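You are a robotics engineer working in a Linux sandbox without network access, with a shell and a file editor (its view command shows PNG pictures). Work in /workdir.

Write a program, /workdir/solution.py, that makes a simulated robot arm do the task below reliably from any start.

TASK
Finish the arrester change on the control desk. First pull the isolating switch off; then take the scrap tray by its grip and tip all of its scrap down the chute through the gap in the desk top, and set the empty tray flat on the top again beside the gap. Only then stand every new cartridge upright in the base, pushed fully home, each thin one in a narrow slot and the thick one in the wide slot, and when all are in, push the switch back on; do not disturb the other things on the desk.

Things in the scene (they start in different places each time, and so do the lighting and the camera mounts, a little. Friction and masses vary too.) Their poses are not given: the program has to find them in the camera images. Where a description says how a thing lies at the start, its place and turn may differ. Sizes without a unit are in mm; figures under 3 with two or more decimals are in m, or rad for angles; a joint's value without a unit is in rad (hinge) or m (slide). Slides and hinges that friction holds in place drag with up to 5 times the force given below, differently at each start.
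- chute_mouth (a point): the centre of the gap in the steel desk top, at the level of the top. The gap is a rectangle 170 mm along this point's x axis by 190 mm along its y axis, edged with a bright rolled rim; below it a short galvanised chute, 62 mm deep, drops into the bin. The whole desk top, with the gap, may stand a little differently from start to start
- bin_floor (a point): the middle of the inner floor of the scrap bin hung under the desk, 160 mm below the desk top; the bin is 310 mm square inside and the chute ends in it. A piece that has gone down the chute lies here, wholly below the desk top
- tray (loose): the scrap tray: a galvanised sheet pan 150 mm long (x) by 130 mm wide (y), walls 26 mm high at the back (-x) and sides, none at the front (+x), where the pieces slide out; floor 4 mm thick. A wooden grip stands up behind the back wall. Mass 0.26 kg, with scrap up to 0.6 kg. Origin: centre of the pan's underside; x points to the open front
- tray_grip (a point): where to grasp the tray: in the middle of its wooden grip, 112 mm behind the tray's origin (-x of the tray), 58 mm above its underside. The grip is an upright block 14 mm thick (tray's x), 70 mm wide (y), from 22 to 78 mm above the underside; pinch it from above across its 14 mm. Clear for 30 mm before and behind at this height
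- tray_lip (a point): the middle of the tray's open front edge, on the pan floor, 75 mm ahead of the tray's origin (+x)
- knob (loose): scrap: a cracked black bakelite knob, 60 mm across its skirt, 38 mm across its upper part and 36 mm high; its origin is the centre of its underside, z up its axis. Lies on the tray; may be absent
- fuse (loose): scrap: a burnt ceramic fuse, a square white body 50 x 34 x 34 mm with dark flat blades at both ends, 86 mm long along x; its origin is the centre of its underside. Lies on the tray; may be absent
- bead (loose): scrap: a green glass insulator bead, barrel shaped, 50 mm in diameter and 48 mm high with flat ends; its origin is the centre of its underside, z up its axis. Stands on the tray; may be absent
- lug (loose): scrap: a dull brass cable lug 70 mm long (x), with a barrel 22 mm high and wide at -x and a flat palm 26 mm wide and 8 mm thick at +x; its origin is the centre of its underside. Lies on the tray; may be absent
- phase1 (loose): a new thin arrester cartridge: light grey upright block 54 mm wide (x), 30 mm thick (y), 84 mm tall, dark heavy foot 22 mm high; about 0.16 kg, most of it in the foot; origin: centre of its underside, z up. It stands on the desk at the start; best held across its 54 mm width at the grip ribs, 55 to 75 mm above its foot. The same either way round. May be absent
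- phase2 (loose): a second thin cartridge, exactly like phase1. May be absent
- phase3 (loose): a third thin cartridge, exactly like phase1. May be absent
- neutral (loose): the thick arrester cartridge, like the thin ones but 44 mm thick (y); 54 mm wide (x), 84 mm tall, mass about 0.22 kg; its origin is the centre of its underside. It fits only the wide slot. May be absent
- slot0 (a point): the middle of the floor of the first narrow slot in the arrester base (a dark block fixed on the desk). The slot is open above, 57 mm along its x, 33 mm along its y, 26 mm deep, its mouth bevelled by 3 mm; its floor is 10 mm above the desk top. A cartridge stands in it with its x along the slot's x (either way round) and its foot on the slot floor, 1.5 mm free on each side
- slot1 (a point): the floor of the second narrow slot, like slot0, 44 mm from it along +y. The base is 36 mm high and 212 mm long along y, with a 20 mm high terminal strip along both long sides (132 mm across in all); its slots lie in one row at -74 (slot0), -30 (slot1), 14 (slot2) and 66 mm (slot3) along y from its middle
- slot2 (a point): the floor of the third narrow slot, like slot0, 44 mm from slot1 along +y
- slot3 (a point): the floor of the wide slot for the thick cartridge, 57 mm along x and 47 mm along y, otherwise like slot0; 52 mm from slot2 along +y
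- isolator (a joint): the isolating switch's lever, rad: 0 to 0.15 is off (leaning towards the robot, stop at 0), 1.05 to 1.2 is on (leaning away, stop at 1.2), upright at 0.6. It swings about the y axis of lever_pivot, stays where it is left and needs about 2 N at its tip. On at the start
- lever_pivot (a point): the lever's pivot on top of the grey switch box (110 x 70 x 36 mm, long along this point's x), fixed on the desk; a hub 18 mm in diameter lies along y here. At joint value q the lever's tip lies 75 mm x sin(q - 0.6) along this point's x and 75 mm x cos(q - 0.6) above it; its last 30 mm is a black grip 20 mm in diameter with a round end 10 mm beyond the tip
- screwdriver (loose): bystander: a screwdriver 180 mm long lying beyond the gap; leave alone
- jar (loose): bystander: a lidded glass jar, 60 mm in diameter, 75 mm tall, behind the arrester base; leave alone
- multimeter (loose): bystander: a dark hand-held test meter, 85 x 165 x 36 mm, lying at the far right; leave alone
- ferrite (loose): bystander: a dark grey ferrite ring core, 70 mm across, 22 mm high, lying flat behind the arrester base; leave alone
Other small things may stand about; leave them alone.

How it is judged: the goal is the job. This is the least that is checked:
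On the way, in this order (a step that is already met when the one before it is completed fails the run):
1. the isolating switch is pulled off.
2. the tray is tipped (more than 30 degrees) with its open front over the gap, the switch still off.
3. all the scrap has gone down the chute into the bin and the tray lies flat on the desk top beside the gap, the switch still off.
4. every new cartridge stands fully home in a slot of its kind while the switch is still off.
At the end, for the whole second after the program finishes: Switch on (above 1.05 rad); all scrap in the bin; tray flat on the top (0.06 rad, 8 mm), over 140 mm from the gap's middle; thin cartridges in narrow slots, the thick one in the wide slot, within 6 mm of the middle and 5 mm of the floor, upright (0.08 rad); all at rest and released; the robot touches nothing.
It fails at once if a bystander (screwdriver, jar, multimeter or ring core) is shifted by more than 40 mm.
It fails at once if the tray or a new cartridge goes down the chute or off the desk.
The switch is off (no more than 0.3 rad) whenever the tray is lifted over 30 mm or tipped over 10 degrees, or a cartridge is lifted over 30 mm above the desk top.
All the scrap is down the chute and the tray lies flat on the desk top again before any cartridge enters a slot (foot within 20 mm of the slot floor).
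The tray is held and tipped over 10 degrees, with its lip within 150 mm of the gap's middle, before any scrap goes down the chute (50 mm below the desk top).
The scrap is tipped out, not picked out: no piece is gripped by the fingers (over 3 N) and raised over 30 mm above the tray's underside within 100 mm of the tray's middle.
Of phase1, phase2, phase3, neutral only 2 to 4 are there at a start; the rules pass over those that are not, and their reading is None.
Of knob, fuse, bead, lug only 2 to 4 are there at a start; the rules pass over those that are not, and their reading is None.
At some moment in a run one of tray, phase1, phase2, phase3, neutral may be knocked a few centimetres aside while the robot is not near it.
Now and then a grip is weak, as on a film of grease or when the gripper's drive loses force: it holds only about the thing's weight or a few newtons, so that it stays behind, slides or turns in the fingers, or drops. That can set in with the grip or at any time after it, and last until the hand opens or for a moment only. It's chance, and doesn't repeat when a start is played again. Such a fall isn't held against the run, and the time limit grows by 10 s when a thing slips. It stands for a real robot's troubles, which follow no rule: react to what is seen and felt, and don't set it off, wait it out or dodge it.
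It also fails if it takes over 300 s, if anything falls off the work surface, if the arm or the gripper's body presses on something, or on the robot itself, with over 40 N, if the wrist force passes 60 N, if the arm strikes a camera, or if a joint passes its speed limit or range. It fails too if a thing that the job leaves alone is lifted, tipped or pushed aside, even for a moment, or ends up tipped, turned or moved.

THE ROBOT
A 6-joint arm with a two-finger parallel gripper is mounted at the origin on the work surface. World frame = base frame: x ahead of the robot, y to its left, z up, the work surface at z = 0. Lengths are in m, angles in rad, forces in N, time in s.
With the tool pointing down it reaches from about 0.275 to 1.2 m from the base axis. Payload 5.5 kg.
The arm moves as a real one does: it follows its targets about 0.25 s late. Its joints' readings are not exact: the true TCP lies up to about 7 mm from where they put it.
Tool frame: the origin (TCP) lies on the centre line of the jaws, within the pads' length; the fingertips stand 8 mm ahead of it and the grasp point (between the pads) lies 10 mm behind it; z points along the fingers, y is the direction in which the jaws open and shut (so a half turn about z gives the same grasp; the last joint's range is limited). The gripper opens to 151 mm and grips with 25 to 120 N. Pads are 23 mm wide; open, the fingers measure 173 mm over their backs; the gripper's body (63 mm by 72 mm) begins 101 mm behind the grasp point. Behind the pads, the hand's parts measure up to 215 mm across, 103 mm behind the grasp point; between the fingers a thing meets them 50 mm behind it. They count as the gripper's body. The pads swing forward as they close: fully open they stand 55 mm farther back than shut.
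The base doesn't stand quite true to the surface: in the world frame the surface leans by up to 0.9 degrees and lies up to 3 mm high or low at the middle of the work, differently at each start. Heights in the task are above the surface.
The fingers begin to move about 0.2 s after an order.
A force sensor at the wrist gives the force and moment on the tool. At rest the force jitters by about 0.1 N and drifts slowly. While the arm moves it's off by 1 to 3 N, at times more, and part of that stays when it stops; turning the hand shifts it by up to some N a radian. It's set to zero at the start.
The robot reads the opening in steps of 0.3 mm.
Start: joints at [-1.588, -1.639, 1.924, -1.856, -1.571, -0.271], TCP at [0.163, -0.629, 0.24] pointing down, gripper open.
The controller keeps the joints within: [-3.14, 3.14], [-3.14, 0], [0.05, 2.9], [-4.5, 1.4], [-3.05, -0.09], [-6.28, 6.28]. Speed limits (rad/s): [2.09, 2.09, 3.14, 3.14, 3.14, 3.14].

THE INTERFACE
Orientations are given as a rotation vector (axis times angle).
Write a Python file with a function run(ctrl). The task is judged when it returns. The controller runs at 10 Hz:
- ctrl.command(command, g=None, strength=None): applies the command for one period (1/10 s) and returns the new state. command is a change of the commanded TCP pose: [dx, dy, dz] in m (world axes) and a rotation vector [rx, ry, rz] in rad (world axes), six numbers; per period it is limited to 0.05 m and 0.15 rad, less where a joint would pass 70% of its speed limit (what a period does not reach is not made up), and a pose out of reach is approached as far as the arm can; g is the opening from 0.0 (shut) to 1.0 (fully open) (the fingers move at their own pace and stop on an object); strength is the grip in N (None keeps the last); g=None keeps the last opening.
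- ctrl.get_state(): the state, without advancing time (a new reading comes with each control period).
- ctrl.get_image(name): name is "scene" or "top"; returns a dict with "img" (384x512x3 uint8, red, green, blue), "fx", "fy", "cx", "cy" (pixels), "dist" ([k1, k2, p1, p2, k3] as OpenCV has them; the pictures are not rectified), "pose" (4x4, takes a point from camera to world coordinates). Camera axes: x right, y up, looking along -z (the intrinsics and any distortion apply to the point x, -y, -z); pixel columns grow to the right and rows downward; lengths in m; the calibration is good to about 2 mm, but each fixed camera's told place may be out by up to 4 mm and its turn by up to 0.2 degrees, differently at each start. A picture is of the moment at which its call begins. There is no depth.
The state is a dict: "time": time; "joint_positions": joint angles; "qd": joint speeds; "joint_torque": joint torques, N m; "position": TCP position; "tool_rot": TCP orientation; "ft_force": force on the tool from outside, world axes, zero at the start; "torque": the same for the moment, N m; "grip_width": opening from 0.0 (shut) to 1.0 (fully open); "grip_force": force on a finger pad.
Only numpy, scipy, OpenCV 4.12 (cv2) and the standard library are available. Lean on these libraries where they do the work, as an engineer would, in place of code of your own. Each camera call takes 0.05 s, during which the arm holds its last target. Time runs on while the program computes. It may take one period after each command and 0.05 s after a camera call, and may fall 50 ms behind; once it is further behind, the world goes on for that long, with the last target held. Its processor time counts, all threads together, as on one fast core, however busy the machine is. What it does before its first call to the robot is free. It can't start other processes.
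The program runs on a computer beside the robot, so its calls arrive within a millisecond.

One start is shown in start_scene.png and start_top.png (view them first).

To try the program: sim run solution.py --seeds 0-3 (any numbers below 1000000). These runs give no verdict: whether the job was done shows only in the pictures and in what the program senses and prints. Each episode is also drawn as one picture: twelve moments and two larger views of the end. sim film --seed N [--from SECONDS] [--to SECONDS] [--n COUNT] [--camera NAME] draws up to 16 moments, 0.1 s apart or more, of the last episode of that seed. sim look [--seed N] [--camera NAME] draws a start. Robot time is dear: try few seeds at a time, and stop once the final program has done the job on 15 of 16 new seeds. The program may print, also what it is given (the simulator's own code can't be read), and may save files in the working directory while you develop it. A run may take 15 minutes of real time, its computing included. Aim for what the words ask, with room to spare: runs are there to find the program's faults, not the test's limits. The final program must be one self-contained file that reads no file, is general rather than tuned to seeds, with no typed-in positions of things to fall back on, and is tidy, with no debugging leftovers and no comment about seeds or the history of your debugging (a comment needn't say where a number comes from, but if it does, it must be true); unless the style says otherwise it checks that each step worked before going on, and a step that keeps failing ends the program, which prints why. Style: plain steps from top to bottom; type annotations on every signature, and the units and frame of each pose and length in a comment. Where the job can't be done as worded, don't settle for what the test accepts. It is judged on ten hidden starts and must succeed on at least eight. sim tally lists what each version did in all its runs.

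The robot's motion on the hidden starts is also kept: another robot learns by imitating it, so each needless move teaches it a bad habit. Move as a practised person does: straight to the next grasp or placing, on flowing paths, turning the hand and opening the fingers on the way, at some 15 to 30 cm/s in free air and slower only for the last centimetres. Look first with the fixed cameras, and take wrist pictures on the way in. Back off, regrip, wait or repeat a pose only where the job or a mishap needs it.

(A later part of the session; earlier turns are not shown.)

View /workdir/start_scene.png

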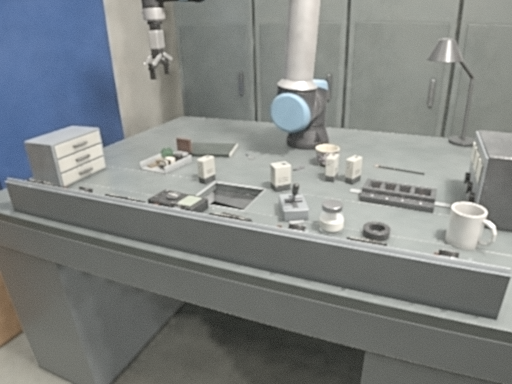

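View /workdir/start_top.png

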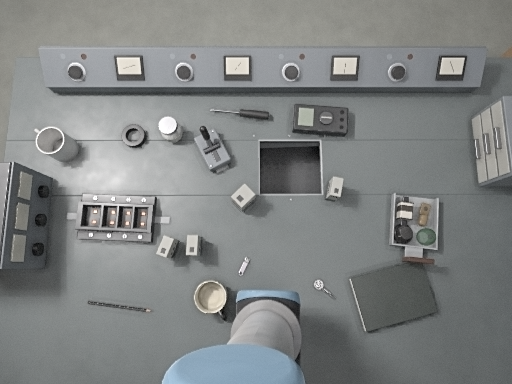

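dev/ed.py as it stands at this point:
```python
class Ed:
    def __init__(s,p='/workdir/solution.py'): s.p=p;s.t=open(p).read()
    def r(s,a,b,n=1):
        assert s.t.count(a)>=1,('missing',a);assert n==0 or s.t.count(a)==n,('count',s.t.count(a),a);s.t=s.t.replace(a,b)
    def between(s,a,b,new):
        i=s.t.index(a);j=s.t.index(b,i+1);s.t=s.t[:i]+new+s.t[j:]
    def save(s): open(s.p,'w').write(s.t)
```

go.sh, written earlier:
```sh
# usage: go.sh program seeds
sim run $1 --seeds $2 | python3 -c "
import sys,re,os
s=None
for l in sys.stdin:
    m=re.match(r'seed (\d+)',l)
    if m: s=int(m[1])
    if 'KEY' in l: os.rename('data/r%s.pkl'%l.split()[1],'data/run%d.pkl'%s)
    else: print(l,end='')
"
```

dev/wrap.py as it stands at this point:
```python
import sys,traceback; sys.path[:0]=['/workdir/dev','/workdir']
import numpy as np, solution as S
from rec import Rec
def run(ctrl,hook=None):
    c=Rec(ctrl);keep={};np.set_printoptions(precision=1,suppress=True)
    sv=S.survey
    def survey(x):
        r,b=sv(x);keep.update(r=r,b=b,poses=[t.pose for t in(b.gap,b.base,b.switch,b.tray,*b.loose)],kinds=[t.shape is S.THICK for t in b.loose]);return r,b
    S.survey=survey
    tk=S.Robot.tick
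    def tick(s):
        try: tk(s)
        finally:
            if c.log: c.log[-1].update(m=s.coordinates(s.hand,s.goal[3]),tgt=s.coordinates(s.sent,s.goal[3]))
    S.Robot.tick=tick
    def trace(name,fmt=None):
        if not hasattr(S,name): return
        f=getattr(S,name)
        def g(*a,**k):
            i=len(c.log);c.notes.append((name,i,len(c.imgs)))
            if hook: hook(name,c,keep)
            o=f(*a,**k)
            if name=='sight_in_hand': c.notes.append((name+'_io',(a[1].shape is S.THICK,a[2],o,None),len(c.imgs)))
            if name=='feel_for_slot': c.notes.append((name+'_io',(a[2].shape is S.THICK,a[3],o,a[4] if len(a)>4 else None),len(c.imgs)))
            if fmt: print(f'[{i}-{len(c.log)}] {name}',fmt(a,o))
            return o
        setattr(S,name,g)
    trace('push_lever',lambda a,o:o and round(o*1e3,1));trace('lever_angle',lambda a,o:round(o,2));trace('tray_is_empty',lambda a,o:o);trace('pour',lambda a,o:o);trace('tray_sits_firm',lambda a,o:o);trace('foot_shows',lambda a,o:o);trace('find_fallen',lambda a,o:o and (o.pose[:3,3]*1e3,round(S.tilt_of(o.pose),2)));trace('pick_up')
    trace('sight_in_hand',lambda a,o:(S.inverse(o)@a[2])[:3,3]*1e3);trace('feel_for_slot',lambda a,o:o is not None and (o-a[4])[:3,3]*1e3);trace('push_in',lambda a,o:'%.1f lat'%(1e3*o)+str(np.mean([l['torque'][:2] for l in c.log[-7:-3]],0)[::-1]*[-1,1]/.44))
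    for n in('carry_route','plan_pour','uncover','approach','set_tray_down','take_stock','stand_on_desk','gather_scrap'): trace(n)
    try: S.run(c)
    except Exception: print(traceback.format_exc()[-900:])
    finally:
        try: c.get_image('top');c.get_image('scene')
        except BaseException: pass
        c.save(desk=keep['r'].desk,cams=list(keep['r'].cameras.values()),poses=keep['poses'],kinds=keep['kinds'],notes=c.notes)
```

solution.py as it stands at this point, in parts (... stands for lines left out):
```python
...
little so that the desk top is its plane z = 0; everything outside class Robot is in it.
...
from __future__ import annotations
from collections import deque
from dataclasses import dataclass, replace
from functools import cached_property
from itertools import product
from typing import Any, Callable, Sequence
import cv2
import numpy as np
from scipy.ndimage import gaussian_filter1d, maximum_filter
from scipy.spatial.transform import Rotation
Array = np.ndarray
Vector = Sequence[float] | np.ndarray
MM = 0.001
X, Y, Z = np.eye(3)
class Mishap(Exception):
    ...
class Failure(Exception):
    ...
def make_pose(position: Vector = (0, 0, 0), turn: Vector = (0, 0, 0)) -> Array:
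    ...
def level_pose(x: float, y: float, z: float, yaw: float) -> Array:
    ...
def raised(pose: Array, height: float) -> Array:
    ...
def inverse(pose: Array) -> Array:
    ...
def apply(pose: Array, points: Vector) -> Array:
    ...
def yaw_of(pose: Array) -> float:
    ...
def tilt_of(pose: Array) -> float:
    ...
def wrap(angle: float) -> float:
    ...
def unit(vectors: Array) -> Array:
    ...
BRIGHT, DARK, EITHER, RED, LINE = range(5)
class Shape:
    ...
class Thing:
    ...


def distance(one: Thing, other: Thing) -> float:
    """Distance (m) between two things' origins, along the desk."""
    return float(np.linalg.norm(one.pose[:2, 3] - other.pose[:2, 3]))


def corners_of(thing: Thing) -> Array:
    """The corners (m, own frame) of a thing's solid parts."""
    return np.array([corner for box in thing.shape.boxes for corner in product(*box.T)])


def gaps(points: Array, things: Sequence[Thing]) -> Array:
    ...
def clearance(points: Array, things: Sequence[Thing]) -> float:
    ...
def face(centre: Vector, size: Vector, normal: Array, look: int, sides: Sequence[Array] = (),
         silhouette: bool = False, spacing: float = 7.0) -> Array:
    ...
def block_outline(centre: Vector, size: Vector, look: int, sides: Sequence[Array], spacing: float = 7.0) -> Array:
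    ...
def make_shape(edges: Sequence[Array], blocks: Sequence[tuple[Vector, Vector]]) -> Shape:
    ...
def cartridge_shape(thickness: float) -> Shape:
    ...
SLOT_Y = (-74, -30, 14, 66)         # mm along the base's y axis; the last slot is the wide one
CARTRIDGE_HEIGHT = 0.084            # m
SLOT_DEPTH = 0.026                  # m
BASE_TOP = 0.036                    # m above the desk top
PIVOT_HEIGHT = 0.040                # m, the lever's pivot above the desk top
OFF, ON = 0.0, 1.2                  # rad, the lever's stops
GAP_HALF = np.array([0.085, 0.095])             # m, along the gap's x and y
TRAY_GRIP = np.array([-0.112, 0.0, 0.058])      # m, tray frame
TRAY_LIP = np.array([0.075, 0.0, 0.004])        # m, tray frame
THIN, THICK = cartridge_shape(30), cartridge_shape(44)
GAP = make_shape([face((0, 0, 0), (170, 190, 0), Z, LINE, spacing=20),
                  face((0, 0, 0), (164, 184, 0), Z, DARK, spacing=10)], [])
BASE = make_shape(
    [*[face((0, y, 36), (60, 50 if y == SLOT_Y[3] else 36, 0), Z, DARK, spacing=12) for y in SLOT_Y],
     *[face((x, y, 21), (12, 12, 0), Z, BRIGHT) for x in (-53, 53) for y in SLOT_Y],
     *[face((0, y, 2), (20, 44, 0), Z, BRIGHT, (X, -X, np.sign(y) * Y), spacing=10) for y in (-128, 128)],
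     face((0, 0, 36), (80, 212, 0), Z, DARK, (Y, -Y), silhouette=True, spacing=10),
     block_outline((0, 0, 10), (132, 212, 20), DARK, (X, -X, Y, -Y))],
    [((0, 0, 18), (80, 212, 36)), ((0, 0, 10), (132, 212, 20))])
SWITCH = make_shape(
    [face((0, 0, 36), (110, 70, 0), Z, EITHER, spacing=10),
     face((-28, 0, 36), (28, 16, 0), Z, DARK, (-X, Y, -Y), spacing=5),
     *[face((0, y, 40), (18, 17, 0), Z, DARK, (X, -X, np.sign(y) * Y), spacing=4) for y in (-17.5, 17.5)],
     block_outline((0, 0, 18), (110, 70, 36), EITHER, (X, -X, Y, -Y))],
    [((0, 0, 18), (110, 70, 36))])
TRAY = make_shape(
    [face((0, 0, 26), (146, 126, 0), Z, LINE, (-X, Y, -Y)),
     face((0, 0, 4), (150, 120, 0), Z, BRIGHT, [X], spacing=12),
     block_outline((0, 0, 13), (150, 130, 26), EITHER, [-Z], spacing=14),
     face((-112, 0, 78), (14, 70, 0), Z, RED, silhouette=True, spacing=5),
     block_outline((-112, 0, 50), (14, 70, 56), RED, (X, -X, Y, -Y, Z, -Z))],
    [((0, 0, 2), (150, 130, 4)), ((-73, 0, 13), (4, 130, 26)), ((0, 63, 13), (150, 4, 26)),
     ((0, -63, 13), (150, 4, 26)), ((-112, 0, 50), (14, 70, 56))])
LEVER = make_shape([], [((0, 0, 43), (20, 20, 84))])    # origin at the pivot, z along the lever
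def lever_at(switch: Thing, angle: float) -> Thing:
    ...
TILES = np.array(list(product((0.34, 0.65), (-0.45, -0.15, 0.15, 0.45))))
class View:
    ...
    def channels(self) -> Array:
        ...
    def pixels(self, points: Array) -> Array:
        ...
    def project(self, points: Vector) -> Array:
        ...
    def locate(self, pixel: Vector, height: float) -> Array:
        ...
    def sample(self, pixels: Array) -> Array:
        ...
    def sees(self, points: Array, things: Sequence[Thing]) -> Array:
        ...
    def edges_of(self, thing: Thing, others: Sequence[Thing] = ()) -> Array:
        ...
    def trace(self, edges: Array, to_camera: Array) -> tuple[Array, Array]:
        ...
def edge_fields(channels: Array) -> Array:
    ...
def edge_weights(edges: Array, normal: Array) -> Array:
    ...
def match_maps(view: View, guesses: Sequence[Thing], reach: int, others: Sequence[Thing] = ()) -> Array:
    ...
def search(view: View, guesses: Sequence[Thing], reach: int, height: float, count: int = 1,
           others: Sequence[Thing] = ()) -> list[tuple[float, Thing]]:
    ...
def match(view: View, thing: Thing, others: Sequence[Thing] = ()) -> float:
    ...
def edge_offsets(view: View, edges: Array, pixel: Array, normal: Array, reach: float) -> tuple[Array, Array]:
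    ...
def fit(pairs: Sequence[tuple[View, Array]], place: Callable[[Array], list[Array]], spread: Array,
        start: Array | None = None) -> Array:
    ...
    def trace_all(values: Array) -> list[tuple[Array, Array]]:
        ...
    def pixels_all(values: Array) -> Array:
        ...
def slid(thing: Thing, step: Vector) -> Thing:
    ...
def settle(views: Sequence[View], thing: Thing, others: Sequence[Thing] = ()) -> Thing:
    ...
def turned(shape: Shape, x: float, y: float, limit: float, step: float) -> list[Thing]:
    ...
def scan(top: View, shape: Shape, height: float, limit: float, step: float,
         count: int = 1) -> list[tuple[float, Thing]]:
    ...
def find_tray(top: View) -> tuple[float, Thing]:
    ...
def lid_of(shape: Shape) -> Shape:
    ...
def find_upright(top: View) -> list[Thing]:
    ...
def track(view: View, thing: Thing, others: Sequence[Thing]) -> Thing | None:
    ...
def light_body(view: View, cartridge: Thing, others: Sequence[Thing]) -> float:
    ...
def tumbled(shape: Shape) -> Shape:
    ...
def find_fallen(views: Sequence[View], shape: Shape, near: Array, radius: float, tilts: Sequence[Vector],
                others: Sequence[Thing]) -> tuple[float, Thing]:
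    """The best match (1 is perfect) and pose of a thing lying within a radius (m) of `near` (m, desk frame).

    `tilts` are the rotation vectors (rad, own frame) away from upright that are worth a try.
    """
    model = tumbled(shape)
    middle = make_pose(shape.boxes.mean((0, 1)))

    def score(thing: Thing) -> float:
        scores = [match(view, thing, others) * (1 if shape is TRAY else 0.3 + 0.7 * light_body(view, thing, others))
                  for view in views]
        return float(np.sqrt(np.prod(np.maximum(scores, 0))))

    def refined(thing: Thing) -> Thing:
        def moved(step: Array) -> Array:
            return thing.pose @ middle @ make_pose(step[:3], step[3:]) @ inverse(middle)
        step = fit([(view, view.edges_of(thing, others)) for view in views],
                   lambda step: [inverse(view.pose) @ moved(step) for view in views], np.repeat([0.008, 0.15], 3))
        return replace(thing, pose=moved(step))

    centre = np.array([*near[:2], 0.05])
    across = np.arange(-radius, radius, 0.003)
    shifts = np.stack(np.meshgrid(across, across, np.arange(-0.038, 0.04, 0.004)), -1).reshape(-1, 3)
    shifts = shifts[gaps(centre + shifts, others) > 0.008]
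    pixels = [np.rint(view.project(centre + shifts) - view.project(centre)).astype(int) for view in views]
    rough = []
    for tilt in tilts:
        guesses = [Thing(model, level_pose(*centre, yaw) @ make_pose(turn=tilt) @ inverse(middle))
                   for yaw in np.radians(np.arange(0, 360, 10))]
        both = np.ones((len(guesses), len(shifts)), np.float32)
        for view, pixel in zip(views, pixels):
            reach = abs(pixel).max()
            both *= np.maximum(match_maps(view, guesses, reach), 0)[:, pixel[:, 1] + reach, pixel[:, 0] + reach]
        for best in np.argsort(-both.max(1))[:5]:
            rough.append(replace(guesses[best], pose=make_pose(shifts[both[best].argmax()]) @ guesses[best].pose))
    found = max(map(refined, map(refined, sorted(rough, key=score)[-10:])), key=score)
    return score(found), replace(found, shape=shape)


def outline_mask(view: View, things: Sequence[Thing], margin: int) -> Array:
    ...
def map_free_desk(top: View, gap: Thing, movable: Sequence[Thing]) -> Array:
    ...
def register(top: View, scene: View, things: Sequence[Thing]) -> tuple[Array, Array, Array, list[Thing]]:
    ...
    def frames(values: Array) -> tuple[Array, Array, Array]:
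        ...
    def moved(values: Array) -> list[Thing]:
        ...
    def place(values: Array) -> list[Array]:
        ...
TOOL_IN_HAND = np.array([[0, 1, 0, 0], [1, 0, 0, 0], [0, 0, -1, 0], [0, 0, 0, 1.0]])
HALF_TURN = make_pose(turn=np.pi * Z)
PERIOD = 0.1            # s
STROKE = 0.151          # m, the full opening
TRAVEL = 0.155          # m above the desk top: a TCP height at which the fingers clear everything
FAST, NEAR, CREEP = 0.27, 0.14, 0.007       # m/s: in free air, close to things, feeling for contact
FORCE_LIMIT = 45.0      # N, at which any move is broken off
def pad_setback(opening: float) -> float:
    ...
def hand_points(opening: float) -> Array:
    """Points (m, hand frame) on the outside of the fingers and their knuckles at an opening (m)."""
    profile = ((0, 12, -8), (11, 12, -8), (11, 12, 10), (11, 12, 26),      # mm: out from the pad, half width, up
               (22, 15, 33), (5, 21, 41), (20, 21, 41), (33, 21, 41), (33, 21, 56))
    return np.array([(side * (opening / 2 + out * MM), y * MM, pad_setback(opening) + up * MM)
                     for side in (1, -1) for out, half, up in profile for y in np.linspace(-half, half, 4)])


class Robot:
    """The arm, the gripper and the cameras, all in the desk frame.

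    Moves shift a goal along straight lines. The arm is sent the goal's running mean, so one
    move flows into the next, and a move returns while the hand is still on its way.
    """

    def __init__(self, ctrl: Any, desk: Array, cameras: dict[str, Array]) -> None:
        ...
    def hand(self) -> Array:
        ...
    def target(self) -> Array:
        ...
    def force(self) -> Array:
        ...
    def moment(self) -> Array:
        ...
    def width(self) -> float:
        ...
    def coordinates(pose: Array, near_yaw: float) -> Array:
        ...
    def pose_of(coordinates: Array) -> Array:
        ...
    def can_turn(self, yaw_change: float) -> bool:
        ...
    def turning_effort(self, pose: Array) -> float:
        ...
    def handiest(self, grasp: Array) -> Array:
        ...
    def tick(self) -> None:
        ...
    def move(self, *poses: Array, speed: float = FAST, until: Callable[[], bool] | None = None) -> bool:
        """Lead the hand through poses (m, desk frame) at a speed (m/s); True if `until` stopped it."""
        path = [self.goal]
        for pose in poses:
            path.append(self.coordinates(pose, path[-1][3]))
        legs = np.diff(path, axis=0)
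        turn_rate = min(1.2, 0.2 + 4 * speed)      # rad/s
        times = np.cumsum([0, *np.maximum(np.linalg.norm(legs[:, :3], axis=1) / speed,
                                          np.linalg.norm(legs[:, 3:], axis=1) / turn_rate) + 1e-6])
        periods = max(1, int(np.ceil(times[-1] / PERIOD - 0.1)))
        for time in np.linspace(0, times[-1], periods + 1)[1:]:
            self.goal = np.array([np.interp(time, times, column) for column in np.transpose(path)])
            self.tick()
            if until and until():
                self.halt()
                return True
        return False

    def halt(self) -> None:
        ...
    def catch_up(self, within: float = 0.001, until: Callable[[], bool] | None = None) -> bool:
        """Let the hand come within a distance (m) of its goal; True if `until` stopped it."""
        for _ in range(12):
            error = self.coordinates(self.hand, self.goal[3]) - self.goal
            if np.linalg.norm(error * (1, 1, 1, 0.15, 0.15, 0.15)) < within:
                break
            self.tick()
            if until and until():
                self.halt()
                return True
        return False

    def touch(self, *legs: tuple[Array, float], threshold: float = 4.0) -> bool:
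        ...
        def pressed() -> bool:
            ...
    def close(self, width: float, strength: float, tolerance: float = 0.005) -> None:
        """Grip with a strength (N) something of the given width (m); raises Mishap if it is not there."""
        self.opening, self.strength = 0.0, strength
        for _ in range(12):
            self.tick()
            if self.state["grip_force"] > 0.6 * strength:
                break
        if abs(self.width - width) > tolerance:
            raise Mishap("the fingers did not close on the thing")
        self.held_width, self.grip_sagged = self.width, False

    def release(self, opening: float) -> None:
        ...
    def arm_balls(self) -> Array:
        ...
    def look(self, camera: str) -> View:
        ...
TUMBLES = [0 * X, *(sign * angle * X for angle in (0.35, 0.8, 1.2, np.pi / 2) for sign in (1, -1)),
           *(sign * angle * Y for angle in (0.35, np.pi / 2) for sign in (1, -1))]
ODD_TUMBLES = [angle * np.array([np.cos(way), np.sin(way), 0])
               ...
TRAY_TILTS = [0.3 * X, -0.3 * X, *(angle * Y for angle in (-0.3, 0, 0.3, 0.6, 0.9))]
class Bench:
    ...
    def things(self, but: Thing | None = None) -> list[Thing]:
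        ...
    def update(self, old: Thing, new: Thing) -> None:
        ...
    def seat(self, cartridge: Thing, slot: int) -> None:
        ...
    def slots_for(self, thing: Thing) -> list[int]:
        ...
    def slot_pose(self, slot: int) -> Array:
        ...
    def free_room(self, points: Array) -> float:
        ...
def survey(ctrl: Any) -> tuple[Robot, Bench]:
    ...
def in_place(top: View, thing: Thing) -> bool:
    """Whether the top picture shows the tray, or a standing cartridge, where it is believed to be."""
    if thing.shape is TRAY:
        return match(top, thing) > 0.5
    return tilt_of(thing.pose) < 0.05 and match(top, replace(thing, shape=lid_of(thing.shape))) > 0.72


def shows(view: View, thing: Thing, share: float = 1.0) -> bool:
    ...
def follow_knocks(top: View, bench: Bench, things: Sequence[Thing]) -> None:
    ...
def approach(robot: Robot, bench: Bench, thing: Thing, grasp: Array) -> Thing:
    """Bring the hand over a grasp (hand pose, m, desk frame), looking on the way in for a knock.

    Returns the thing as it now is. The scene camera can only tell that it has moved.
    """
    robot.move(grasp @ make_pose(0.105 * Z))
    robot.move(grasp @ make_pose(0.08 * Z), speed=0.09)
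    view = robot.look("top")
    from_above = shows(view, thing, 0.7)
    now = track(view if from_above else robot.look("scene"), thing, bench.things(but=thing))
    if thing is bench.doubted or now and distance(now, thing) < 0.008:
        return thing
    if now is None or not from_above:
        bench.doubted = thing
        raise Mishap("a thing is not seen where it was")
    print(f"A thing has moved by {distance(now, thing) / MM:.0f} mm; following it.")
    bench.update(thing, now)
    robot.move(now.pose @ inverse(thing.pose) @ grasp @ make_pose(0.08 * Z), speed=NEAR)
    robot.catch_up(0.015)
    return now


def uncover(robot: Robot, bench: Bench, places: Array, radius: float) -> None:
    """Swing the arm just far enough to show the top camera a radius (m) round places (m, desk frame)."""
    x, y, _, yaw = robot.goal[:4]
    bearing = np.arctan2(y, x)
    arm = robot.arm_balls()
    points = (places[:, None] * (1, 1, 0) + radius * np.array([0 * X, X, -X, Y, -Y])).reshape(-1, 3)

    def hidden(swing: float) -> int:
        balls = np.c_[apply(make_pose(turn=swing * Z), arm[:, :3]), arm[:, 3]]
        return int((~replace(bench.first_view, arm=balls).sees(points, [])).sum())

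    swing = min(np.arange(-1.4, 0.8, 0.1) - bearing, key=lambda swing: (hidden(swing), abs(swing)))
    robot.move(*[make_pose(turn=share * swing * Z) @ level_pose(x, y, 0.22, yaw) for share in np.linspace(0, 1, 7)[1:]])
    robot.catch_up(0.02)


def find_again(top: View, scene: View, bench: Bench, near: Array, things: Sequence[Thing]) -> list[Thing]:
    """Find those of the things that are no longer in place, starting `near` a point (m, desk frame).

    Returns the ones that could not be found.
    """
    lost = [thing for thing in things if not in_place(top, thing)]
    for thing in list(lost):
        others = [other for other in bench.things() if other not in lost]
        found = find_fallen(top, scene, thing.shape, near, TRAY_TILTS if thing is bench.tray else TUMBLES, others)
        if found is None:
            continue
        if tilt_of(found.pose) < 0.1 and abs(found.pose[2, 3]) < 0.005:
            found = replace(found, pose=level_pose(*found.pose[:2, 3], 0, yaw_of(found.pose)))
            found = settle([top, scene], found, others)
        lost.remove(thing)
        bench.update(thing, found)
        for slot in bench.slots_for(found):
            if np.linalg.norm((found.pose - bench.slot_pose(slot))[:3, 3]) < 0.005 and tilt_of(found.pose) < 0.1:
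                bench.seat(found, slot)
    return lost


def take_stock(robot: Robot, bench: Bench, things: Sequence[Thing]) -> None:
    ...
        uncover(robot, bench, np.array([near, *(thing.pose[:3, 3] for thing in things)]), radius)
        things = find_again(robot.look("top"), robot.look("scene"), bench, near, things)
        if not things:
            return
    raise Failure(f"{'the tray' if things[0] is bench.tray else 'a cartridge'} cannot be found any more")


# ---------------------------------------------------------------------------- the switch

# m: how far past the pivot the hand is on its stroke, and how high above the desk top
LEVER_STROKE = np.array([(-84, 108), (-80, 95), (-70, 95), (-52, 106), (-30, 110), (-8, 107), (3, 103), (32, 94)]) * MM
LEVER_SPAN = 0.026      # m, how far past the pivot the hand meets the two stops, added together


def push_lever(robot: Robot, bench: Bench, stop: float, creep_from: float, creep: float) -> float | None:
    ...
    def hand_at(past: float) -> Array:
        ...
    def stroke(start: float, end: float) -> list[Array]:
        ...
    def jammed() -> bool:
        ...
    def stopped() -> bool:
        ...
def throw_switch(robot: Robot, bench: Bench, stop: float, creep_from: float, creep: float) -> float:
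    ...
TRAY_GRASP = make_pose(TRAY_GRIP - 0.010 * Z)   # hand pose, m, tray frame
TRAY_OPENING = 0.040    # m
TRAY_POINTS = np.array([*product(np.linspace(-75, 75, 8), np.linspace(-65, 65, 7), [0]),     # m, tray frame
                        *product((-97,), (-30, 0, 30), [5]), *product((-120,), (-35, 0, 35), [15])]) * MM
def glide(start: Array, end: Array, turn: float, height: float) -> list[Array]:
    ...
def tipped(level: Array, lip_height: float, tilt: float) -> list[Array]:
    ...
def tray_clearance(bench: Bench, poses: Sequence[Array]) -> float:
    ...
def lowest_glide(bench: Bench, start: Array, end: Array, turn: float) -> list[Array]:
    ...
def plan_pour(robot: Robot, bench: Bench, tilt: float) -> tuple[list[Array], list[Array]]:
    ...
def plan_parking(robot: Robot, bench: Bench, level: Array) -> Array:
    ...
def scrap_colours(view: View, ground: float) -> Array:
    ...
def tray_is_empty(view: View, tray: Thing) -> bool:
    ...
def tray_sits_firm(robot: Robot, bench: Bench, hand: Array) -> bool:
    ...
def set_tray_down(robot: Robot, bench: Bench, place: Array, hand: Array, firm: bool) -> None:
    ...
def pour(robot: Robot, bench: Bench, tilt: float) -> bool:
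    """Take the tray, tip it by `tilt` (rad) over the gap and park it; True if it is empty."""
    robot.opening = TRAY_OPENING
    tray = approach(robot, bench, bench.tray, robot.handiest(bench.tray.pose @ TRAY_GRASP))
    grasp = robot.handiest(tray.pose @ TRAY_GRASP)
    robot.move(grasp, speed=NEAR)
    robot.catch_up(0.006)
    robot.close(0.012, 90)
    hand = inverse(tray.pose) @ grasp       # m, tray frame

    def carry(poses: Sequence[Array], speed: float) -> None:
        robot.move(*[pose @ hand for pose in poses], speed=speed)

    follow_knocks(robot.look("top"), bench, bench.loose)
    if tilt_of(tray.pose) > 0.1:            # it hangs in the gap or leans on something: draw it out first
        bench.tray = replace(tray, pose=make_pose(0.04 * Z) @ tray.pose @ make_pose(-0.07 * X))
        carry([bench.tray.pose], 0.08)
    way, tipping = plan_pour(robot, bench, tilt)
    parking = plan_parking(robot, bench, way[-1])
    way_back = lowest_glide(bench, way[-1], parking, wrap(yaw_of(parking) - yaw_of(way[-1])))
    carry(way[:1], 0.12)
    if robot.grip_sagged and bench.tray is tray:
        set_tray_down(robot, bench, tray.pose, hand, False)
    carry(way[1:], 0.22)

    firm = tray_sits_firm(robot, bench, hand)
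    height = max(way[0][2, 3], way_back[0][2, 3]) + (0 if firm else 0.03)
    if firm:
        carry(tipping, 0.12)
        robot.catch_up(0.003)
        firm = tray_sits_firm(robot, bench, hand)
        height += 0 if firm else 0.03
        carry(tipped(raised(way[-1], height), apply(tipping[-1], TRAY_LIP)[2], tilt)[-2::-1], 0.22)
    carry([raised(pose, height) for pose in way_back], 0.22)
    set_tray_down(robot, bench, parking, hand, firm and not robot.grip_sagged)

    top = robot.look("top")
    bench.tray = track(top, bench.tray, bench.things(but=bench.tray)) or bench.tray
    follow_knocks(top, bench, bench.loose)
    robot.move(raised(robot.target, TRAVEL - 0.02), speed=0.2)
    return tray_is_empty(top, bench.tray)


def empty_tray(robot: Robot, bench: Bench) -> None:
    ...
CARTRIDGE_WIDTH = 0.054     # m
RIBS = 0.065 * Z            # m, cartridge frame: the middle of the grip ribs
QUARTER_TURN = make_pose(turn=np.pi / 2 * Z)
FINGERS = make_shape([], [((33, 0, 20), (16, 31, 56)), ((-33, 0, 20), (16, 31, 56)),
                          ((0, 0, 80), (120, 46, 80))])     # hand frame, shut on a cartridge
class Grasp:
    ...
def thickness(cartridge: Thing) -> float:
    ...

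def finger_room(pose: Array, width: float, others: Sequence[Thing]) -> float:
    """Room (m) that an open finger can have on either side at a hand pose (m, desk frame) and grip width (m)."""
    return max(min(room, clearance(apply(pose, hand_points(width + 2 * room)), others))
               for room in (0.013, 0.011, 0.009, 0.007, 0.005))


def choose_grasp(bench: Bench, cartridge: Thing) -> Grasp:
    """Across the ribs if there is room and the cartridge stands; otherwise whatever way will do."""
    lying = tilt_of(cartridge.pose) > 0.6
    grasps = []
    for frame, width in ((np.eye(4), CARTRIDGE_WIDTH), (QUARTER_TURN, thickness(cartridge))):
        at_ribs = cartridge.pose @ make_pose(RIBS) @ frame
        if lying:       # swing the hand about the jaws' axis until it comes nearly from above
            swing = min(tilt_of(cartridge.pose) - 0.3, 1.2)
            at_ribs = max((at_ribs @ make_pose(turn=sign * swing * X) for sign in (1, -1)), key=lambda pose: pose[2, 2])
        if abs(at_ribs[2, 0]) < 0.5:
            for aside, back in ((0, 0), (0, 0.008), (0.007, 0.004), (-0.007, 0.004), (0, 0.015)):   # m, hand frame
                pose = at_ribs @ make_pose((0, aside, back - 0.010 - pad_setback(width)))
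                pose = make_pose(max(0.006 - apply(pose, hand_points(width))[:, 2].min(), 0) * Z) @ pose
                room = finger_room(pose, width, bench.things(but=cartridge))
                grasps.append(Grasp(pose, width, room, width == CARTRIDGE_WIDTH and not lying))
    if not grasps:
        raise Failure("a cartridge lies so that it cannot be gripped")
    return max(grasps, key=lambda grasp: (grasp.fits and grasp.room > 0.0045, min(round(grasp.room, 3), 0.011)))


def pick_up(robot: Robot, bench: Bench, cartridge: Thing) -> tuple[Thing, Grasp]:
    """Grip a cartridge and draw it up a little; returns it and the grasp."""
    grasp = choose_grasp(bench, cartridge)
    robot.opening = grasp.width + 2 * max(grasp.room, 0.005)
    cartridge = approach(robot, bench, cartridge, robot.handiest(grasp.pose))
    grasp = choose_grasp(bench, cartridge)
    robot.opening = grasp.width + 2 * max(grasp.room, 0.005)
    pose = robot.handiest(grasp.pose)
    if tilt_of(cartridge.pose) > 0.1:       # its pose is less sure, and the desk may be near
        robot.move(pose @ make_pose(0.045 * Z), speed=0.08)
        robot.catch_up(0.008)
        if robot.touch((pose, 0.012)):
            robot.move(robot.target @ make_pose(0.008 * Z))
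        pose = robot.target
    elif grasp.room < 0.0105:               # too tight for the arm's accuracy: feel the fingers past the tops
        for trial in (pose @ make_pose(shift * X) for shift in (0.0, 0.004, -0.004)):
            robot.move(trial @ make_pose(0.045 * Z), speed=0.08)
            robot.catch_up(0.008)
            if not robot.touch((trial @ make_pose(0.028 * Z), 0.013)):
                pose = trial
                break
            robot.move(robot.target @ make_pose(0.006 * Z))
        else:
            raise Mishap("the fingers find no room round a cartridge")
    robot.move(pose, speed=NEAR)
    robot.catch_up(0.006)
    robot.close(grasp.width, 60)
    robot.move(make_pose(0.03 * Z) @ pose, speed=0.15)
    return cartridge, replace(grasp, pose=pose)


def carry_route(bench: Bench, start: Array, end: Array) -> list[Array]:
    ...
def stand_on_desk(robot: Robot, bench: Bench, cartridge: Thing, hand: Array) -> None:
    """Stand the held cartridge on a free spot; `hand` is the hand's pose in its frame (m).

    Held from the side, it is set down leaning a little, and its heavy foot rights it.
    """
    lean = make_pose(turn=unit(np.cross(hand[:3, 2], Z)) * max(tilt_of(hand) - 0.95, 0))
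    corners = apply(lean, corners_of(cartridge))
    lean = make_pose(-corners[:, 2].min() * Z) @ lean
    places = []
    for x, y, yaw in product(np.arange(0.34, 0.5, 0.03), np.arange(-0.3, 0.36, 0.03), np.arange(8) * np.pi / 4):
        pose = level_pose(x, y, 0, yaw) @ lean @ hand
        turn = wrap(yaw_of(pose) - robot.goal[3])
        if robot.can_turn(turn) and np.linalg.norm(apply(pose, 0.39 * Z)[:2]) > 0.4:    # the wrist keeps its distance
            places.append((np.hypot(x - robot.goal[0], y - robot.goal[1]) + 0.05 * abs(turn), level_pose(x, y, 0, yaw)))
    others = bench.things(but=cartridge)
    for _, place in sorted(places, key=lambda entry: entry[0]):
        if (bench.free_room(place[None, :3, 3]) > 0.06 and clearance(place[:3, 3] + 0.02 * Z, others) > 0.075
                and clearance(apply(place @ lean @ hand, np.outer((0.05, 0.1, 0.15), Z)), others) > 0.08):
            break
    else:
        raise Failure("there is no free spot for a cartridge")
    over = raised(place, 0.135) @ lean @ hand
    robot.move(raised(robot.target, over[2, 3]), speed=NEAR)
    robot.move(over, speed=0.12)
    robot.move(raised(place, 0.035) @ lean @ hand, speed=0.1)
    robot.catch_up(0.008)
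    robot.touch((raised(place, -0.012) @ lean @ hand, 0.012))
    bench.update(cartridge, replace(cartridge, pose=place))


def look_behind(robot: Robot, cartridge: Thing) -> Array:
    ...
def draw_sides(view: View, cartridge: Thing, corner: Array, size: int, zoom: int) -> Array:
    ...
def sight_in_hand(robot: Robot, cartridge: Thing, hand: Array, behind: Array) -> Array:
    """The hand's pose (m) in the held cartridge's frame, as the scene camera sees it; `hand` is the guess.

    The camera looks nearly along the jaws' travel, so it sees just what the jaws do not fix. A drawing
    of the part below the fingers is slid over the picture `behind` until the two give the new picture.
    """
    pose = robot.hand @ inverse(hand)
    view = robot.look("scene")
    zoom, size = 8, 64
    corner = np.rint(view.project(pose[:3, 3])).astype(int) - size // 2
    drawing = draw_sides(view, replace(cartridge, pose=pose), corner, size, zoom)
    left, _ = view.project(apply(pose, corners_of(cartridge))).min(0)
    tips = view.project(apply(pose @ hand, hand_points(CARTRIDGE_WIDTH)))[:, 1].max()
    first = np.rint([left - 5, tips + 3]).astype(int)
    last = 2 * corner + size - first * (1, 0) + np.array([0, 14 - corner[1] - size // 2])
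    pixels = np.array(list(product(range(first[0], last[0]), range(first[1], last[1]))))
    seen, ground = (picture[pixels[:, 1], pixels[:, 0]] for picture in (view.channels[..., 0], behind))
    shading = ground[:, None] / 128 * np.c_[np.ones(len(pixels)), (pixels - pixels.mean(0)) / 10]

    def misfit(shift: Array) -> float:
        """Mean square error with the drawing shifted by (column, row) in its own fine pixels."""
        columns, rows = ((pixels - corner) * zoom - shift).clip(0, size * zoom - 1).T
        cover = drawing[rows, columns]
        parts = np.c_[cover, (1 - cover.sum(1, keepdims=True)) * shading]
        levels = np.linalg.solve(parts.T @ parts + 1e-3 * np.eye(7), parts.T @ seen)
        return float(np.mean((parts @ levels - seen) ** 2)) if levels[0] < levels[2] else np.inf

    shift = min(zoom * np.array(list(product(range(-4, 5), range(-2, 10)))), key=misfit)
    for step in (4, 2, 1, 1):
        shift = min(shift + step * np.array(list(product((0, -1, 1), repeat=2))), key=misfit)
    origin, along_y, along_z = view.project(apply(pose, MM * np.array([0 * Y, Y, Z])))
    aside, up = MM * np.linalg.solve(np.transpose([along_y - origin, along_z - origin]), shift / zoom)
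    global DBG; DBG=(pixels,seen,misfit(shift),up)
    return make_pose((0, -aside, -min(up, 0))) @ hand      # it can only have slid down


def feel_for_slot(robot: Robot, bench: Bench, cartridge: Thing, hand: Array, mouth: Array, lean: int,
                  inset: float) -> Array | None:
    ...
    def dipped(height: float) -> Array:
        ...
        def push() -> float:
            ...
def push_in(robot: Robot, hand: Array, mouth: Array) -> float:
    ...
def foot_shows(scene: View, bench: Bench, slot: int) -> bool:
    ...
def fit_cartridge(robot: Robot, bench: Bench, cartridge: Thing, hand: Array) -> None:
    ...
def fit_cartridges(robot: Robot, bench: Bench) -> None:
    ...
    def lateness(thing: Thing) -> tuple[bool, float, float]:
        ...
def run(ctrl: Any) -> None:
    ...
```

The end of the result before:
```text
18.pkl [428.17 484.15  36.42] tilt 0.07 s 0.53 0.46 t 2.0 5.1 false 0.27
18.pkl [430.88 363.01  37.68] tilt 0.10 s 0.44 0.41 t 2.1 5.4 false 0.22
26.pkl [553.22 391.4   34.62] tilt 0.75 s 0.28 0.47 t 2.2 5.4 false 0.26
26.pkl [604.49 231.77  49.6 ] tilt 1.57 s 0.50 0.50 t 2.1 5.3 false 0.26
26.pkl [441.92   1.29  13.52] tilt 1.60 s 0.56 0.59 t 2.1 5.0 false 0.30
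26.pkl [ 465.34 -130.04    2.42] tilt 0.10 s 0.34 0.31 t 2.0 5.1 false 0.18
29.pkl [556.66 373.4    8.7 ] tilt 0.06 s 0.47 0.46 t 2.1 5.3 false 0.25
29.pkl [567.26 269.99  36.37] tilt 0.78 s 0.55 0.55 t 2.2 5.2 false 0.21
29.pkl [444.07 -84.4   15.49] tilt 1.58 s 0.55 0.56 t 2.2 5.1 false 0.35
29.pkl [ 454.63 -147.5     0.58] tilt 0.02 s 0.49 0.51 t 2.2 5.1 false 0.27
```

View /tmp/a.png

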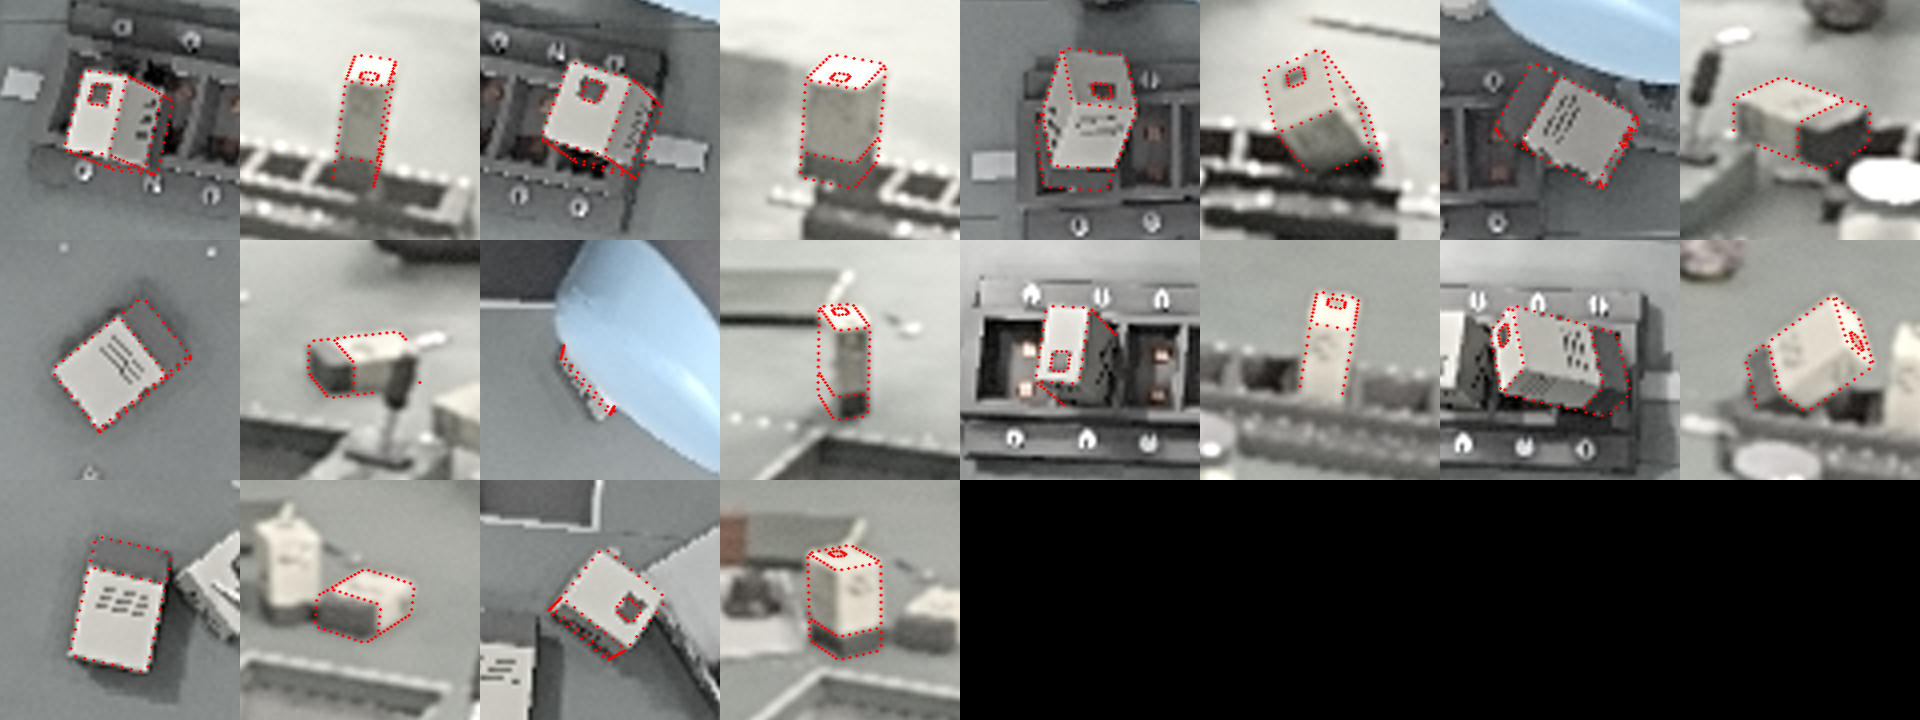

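```bash
cd /workdir && python3 - <<'E'
import sys; sys.path.insert(0,'dev')
from ed import Ed
e=Ed()
e.r("np.arange(-0.038, 0.04, 0.004)","np.arange(-0.046, 0.04, 0.004)")
e.r("points = (places[:, None] * (1, 1, 0) + radius * np.array([0 * X, X, -X, Y, -Y])).reshape(-1, 3)",
    "around = [(x, y, 0.04) for x, y in product(np.linspace(-radius, radius, 5), repeat=2) if np.hypot(x, y) <= radius]\n    points = (places[:, None] * (1, 1, 0) + around).reshape(-1, 3)")
e.between('def find_again','# ---------------------------------------------------------------------------- the switch','''def find_standing(top: View, scene: View, shape: Shape, others: Sequence[Thing]) -> Thing | None:
    """The tray, or a cartridge other than the known ones, standing squarely on the desk top."""
    for thing in [settle([top], find_tray(top)[1])] if shape is TRAY else find_upright(top):
        if thing.shape is shape and in_place(top, thing) and clearance(apply(thing.pose, 0.02 * Z), others) > 0.012:
            ray = unit((top.pose - thing.pose)[:3, 3])      # along which the top camera cannot tell heights
            here, *higher = (match(scene, replace(thing, pose=make_pose(lift * ray) @ thing.pose), others)
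                             for lift in (0, 0.012, 0.024, 0.036))
            if here > max(0.2, *higher):
                return settle([top, scene], thing, others)
    return None


def find_lying(top: View, scene: View, shape: Shape, places: Sequence[Array], radius: float,
               others: Sequence[Thing]) -> Thing | None:
    """A thing in any pose within a radius (m) of one of the places (m, desk frame)."""
    for place in places:
        score, thing = find_fallen((top, scene), shape, place, radius, TRAY_TILTS if shape is TRAY else TUMBLES, others)
        if score < 0.47 and shape is not TRAY:
            closer = find_fallen((top, scene), shape, apply(thing.pose, 0.042 * Z), 0.03, ODD_TUMBLES, others)
            score, thing = max((score, thing), closer, key=lambda entry: entry[0])
        if score > 0.38:
            for level in (0, BASE_TOP - SLOT_DEPTH, BASE_TOP):
                if tilt_of(thing.pose) < 0.12 and abs(thing.pose[2, 3] - level) < 0.005:
                    upright = level_pose(*apply(thing.pose, 0.042 * Z)[:2], level, yaw_of(thing.pose))
                    return settle([top, scene], replace(thing, pose=upright), others)
            return thing
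    return None


def take_stock(robot: Robot, bench: Bench, things: Sequence[Thing]) -> None:
    """After a mishap, let go, get out of the cameras' way and find the things again."""
    near = robot.hand[:3, 3]
    robot.release(min(robot.width + 0.024, STROKE))
    robot.move(robot.target @ make_pose(0.05 * Z), speed=NEAR)
    robot.move(level_pose(*robot.goal[:2], 0.22, robot.goal[3]))
    robot.catch_up(0.05)
    lost = list(things)
    for radius in (0.11, 0.22):     # m
        uncover(robot, bench, np.array([near, *(thing.pose[:3, 3] for thing in lost)]), radius)
        top, scene = robot.look("top"), robot.look("scene")
        lost = [thing for thing in lost if not in_place(top, thing)]
        for thing in list(lost):
            others = [other for other in bench.things() if other not in lost]
            found = (find_standing(top, scene, thing.shape, others)
                     or find_lying(top, scene, thing.shape, (near, thing.pose[:3, 3]), radius, others))
            if found:
                lost.remove(thing)
                bench.update(thing, found)
                for slot in bench.slots_for(found):
                    if np.linalg.norm((found.pose - bench.slot_pose(slot))[:3, 3]) < 0.005 and stands(found):
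                        bench.seat(found, slot)
        if not lost:
            return
    raise Failure(f"{'the tray' if lost[0] is bench.tray else 'a cartridge'} cannot be found any more")


''')
e.r("return tilt_of(thing.pose) < 0.05 and match(","return stands(thing) and match(")
e.r('''def corners_of(''','''def stands(thing: Thing) -> bool:
    """Whether the thing is upright."""
    return tilt_of(thing.pose) < 0.05


def corners_of(''')
e.r("if thing is bench.doubted or now and","if thing is bench.doubted or not stands(thing) or now and")
e.r("if tilt_of(tray.pose) > 0.1:            #","if not stands(tray):                    #")
e.r("if tilt_of(cartridge.pose) > 0.1:       #","if not stands(cartridge):               #")
e.between('def choose_grasp','def pick_up','''def choose_grasp(bench: Bench, cartridge: Thing) -> Grasp:
    """Across the ribs if there is room and the cartridge stands; otherwise whatever way will do."""
    grasps = []
    for frame, width in ((np.eye(4), CARTRIDGE_WIDTH), (QUARTER_TURN, thickness(cartridge))):
        at_ribs = cartridge.pose @ make_pose(RIBS) @ frame
        # The hand swings about the jaws' axis until it comes from above, or nearly so.
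        slant = round(float(np.arctan2(at_ribs[2, 1], at_ribs[2, 2])), 2)
        for swing in sorted({slant, slant - np.clip(slant, -0.35, 0.35)}, key=abs):
            for aside, back in ((0, 0), (0, 0.008), (0.007, 0.004), (-0.007, 0.004), (0, 0.015)):   # m, hand frame
                pose = at_ribs @ make_pose(turn=-swing * X) @ make_pose((0, aside, back - 0.010 - pad_setback(width)))
                pose = make_pose(max(0.006 - apply(pose, hand_points(width))[:, 2].min(), 0) * Z) @ pose
                if tilt_of(pose) < 0.8 and wrist_radius(pose) > 0.29:
                    room = finger_room(pose, width, bench.things(but=cartridge))
                    grasps.append(Grasp(pose, width, room, width == CARTRIDGE_WIDTH and abs(swing) < 0.12))
    if not grasps:
        raise Failure("a cartridge lies so that it cannot be gripped")
    return max(grasps, key=lambda grasp: (grasp.fits and grasp.room > 0.0045, min(round(grasp.room, 3), 0.011),
                                          tilt_of(grasp.pose) < 0.45))


''')
e.r('''class Robot:''','''def wrist_radius(hand: Array) -> float:
    """Distance (m) of the wrist from the arm's upright axis at a hand pose (m, desk frame)."""
    return float(np.hypot(*apply(hand, 0.39 * Z)[:2]))


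class Robot:''')
e.r("np.linalg.norm(apply(pose, 0.39 * Z)[:2]) > 0.4:    # the wrist keeps its distance","wrist_radius(pose) > (0.33 if tilt_of(hand) < 0.2 else 0.42):")
e.r("* max(tilt_of(hand) - 0.95, 0))","* np.clip(tilt_of(hand) - 0.95, 0, 0.4))")
e.r('''        times = np.cumsum([0, *np.maximum(np.linalg.norm(legs[:, :3], axis=1) / speed,
                                          np.linalg.norm(legs[:, 3:], axis=1) / turn_rate) + 1e-6])''','''        spans = [np.linalg.norm(legs[:, columns], axis=1) / rate     # s; tilting swings the wrist, so it is slower
                 for columns, rate in (([0, 1, 2], speed), ([3, 4, 5], turn_rate), ([4, 5], 0.85))]
        times = np.cumsum([0, *np.max(spans, 0) + 1e-6])''')
e.r('''        for _ in range(12):
            error = self.coordinates(self.hand, self.goal[3]) - self.goal
            if np.linalg.norm(error * (1, 1, 1, 0.15, 0.15, 0.15)) < within:
                break
''','''        for period in range(24):
            error = self.coordinates(self.hand, self.goal[3]) - self.goal
            if np.linalg.norm(error * (1, 1, 1, 0.15, 0.15, 0.15)) < within:
                break
            if period == 15:    # it has settled elsewhere, so the controller has cut a step short
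                self.sent = self.hand
''')
e.r('''    global DBG; DBG=(pixels,seen,misfit(shift),up)
''','')
e.save()
e=Ed('dev/wrap.py')
e.r("trace('find_fallen',lambda a,o:o and (o.pose[:3,3]*1e3,round(S.tilt_of(o.pose),2)))","trace('find_fallen',lambda a,o:(round(o[0],2),o[1].pose[:3,3]*1e3,round(S.tilt_of(o[1].pose),2)));trace('find_standing',lambda a,o:o and o.pose[:3,3]*1e3)")
e.r("'take_stock','stand_on_desk','gather_scrap'): trace(n)","'take_stock','gather_scrap'): trace(n)\n    trace('stand_on_desk',lambda a,o:round(S.tilt_of(a[3]),2))")
e.save()
E
cat > dev/wrapdrop.py <<'E'
# emulated drops: open the fingers unexpectedly on the first try of each cartridge
import sys; sys.path[:0]=['/workdir/dev','/workdir']
import wrap as W, solution as S, numpy as np
from solution import *
def run(ctrl):
    S.empty_tray=lambda r,b:None
    f=S.fit_cartridge;st=dict(n=0,left=None)
    def g(robot,bench,cart,hand):
        if st['left']==len(bench.loose): return f(robot,bench,cart,hand)
        st['left']=len(bench.loose);rng=np.random.default_rng(int(bench.base.pose[0,3]*1e6)+st['n']);n=(st['n']+int(bench.base.pose[0,3]*1e6))%3;st['n']+=1
        slot=bench.slots_for(cart)[sum(t.shape is cart.shape for t in bench.loose)-1]
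        seen=raised(bench.slot_pose(slot),BASE_TOP);seen=min(seen,seen@HALF_TURN,key=lambda p:robot.turning_effort(p@hand))
        if n==0: p=seen@make_pose((rng.uniform(-.008,.008),rng.choice([-1,1])*rng.uniform(.003,.007),.015))
        elif n==1: p=seen@make_pose((rng.choice([-1,1])*rng.uniform(.02,.045),0,.08),rng.uniform(-.3,.3)*Z)
        else:
            p=max((raised(cart.pose,.05)@make_pose(turn=.85*s*X) for s in(1,-1)),key=lambda p:wrist_radius(p@hand))
        print('DROP kind',n)
        robot.move(raised(cart.pose,.135)@hand);robot.move(raised(p,.135)@hand);robot.move(p@hand,speed=.1);robot.catch_up(.003)
        robot.opening=.085
        for _ in range(9): robot.tick()
    S.fit_cartridge=g
    W.run(ctrl)
E
time bash dev/go.sh dev/wrapdrop.py 19,22,23
```

```text
seed 19: ran (134.0 s, 9.05 s of it while the program computed)
  peaks (forces smoothed over 0.04 s; joint_speed as a share of its limit): {'wrist_N': 40.07, 'joint_speed': 0.44}
  printed:
    [0-79] push_lever 12.1
    DROP kind 1
    Mishap: the load slipped from the fingers.
    [179-179] find_standing None
    [179-179] find_fallen (0.66, array([478. , 459.7,  27.3]), 1.6)
    [269-354] stand_on_desk 1.25
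    Mishap: a cartridge had to be stood where it can be gripped properly.
    [383-383] find_standing None
    [383-383] find_fallen (0.65, array([480.3, 183.2,  -0.2]), 0.06)
    [439-439] sight_in_hand [ 0.  -2.9  0. ]
    [439-500] feel_for_slot [2.9 0.8 0.1]
    [500-518] push_in 25.4 lat[0.1 0. ]
    [527-527] foot_shows False
    DROP kind 2
    Mishap: the load slipped from the fingers.
    [623-623] find_standing None
    [623-623] find_fallen (0.54, array([476.3,  38.4,  12.7]), 1.55)
    [690-764] stand_on_desk 1.2
    Mishap: a cartridge had to be stood where it can be gripped properly.
    [807-807] find_standing [489.7 177.1   0. ]
    [867-867] sight_in_hand [-0.   1.4  0. ]
    [874-903] push_in 25.1 lat[0.1 0. ]
    [912-912] foot_shows False
    DROP kind 0
    Mishap: the load slipped from the fingers.
    [1019-1019] find_standing None
    [1019-1019] find_fallen (0.48, array([417.9, 362. ,  35.5]), 0.36)
    [1110-1110] sight_in_hand [0.  4.4 0. ]
    [1117-1149] push_in 26.7 lat[0. 0.]
    [1158-1158] foot_shows False
    [1158-1208] push_lever 14.4
    The arrester change is done.
seed 22: ran (76.88 s, 6.38 s of it while the program computed)
  peaks (forces smoothed over 0.04 s; joint_speed as a share of its limit): {'wrist_N': 22.37, 'joint_speed': 0.41}
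  printed:
    [0-73] push_lever 10.5
    DROP kind 2
    Mishap: the load slipped from the fingers.
    [161-161] find_standing None
    [161-161] find_fallen (0.49, array([464.4, -29.1,   0.8]), 0.01)
    [212-212] sight_in_hand [ 0.  -6.3 -0.8]
    [212-276] feel_for_slot [ 4.2 -0.5 -1.3]
    [276-292] push_in 24.3 lat[0.1 0.1]
    [301-301] foot_shows False
    DROP kind 0
    Mishap: the load slipped from the fingers.
    [395-395] find_standing None
    [395-395] find_fallen (0.65, array([649.5, 225.5,  10.3]), 0.01)
    DROP kind 1
    Mishap: the load slipped from the fingers.
    [471-471] find_standing [530.3 159.5   0. ]
    [517-517] sight_in_hand [-0.  -2.5 -0.6]
    [524-533] push_in -0.7 lat[0.2 0. ]
    [535-590] feel_for_slot [-1.1  1.8  0.9]
    [590-609] push_in 26.3 lat[0.1 0. ]
    [618-618] foot_shows False
    [618-671] push_lever 17.9
    The arrester change is done.
seed 23: ran (139.35 s, 23.95 s of it while the program computed)
  peaks (forces smoothed over 0.04 s; joint_speed as a share of its limit): {'wrist_N': 28.62, 'joint_speed': 0.5}
  printed:
    [0-77] push_lever 10.0
    DROP kind 0
    Mishap: the load slipped from the fingers.
    [166-166] find_standing None
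    [166-166] find_fallen (0.63, array([441.2, 374.7,  35.6]), 0.01)
    [215-215] sight_in_hand [ 0.  -0.9 -0.6]
    [215-276] feel_for_slot [ 2.6 -0.4 -0. ]
    [276-294] push_in 25.4 lat[0.1 0.1]
    [303-303] foot_shows False
    DROP kind 1
    Mishap: the load slipped from the fingers.
    [381-381] find_standing [432.8 -48.3   0. ]
    [381-381] find_standing None
    [381-381] find_fallen (0.69, array([540.2, 348.8,  28.3]), 1.62)
    [441-441] sight_in_hand [-0.   2.9 -4.7]
    [448-480] push_in 26.9 lat[0.  0.1]
    [489-489] foot_shows False
    [559-645] stand_on_desk 1.27
    Mishap: a cartridge had to be stood where it can be gripped properly.
    [675-675] find_standing [364.1 119.6   0. ]
    DROP kind 2
    Mishap: the load slipped from the fingers.
    [763-763] find_standing None
    [763-763] find_fallen (0.0, array([248.3,  18.4,  -0.9]), 1.49)
    [763-763] find_fallen (0.01, array([231.4,  17.8, -15.6]), 1.17)
    [763-763] find_fallen (0.02, array([240.7,  20.9, -33.4]), 0.32)
    [763-763] find_fallen (0.15, array([269.3,   2.4,  96.6]), 1.63)
    [776-776] find_standing None
    [776-776] find_fallen (0.65, array([378.3, 105.4,  16.4]), 1.6)
    [849-938] stand_on_desk 1.25
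    Mishap: a cartridge had to be stood where it can be gripped properly.
    [967-967] find_standing [365.8 120.6   0. ]
    [1013-1013] sight_in_hand [-0.   0.2 -1.3]
    [1020-1052] push_in 27.0 lat[0.1 0.1]
    [1061-1061] foot_shows False
    [1061-1113] push_lever 17.9
    The arrester change is done.
seed 19 drawn, picture: /workdir/pics/film_79_19.png
seed 22 drawn, picture: /workdir/pics/film_79_22.png
seed 23 drawn, picture: /workdir/pics/film_79_23.png
3 run

real	3m26.517s
user	0m0.071s
sys	0m0.020s
```

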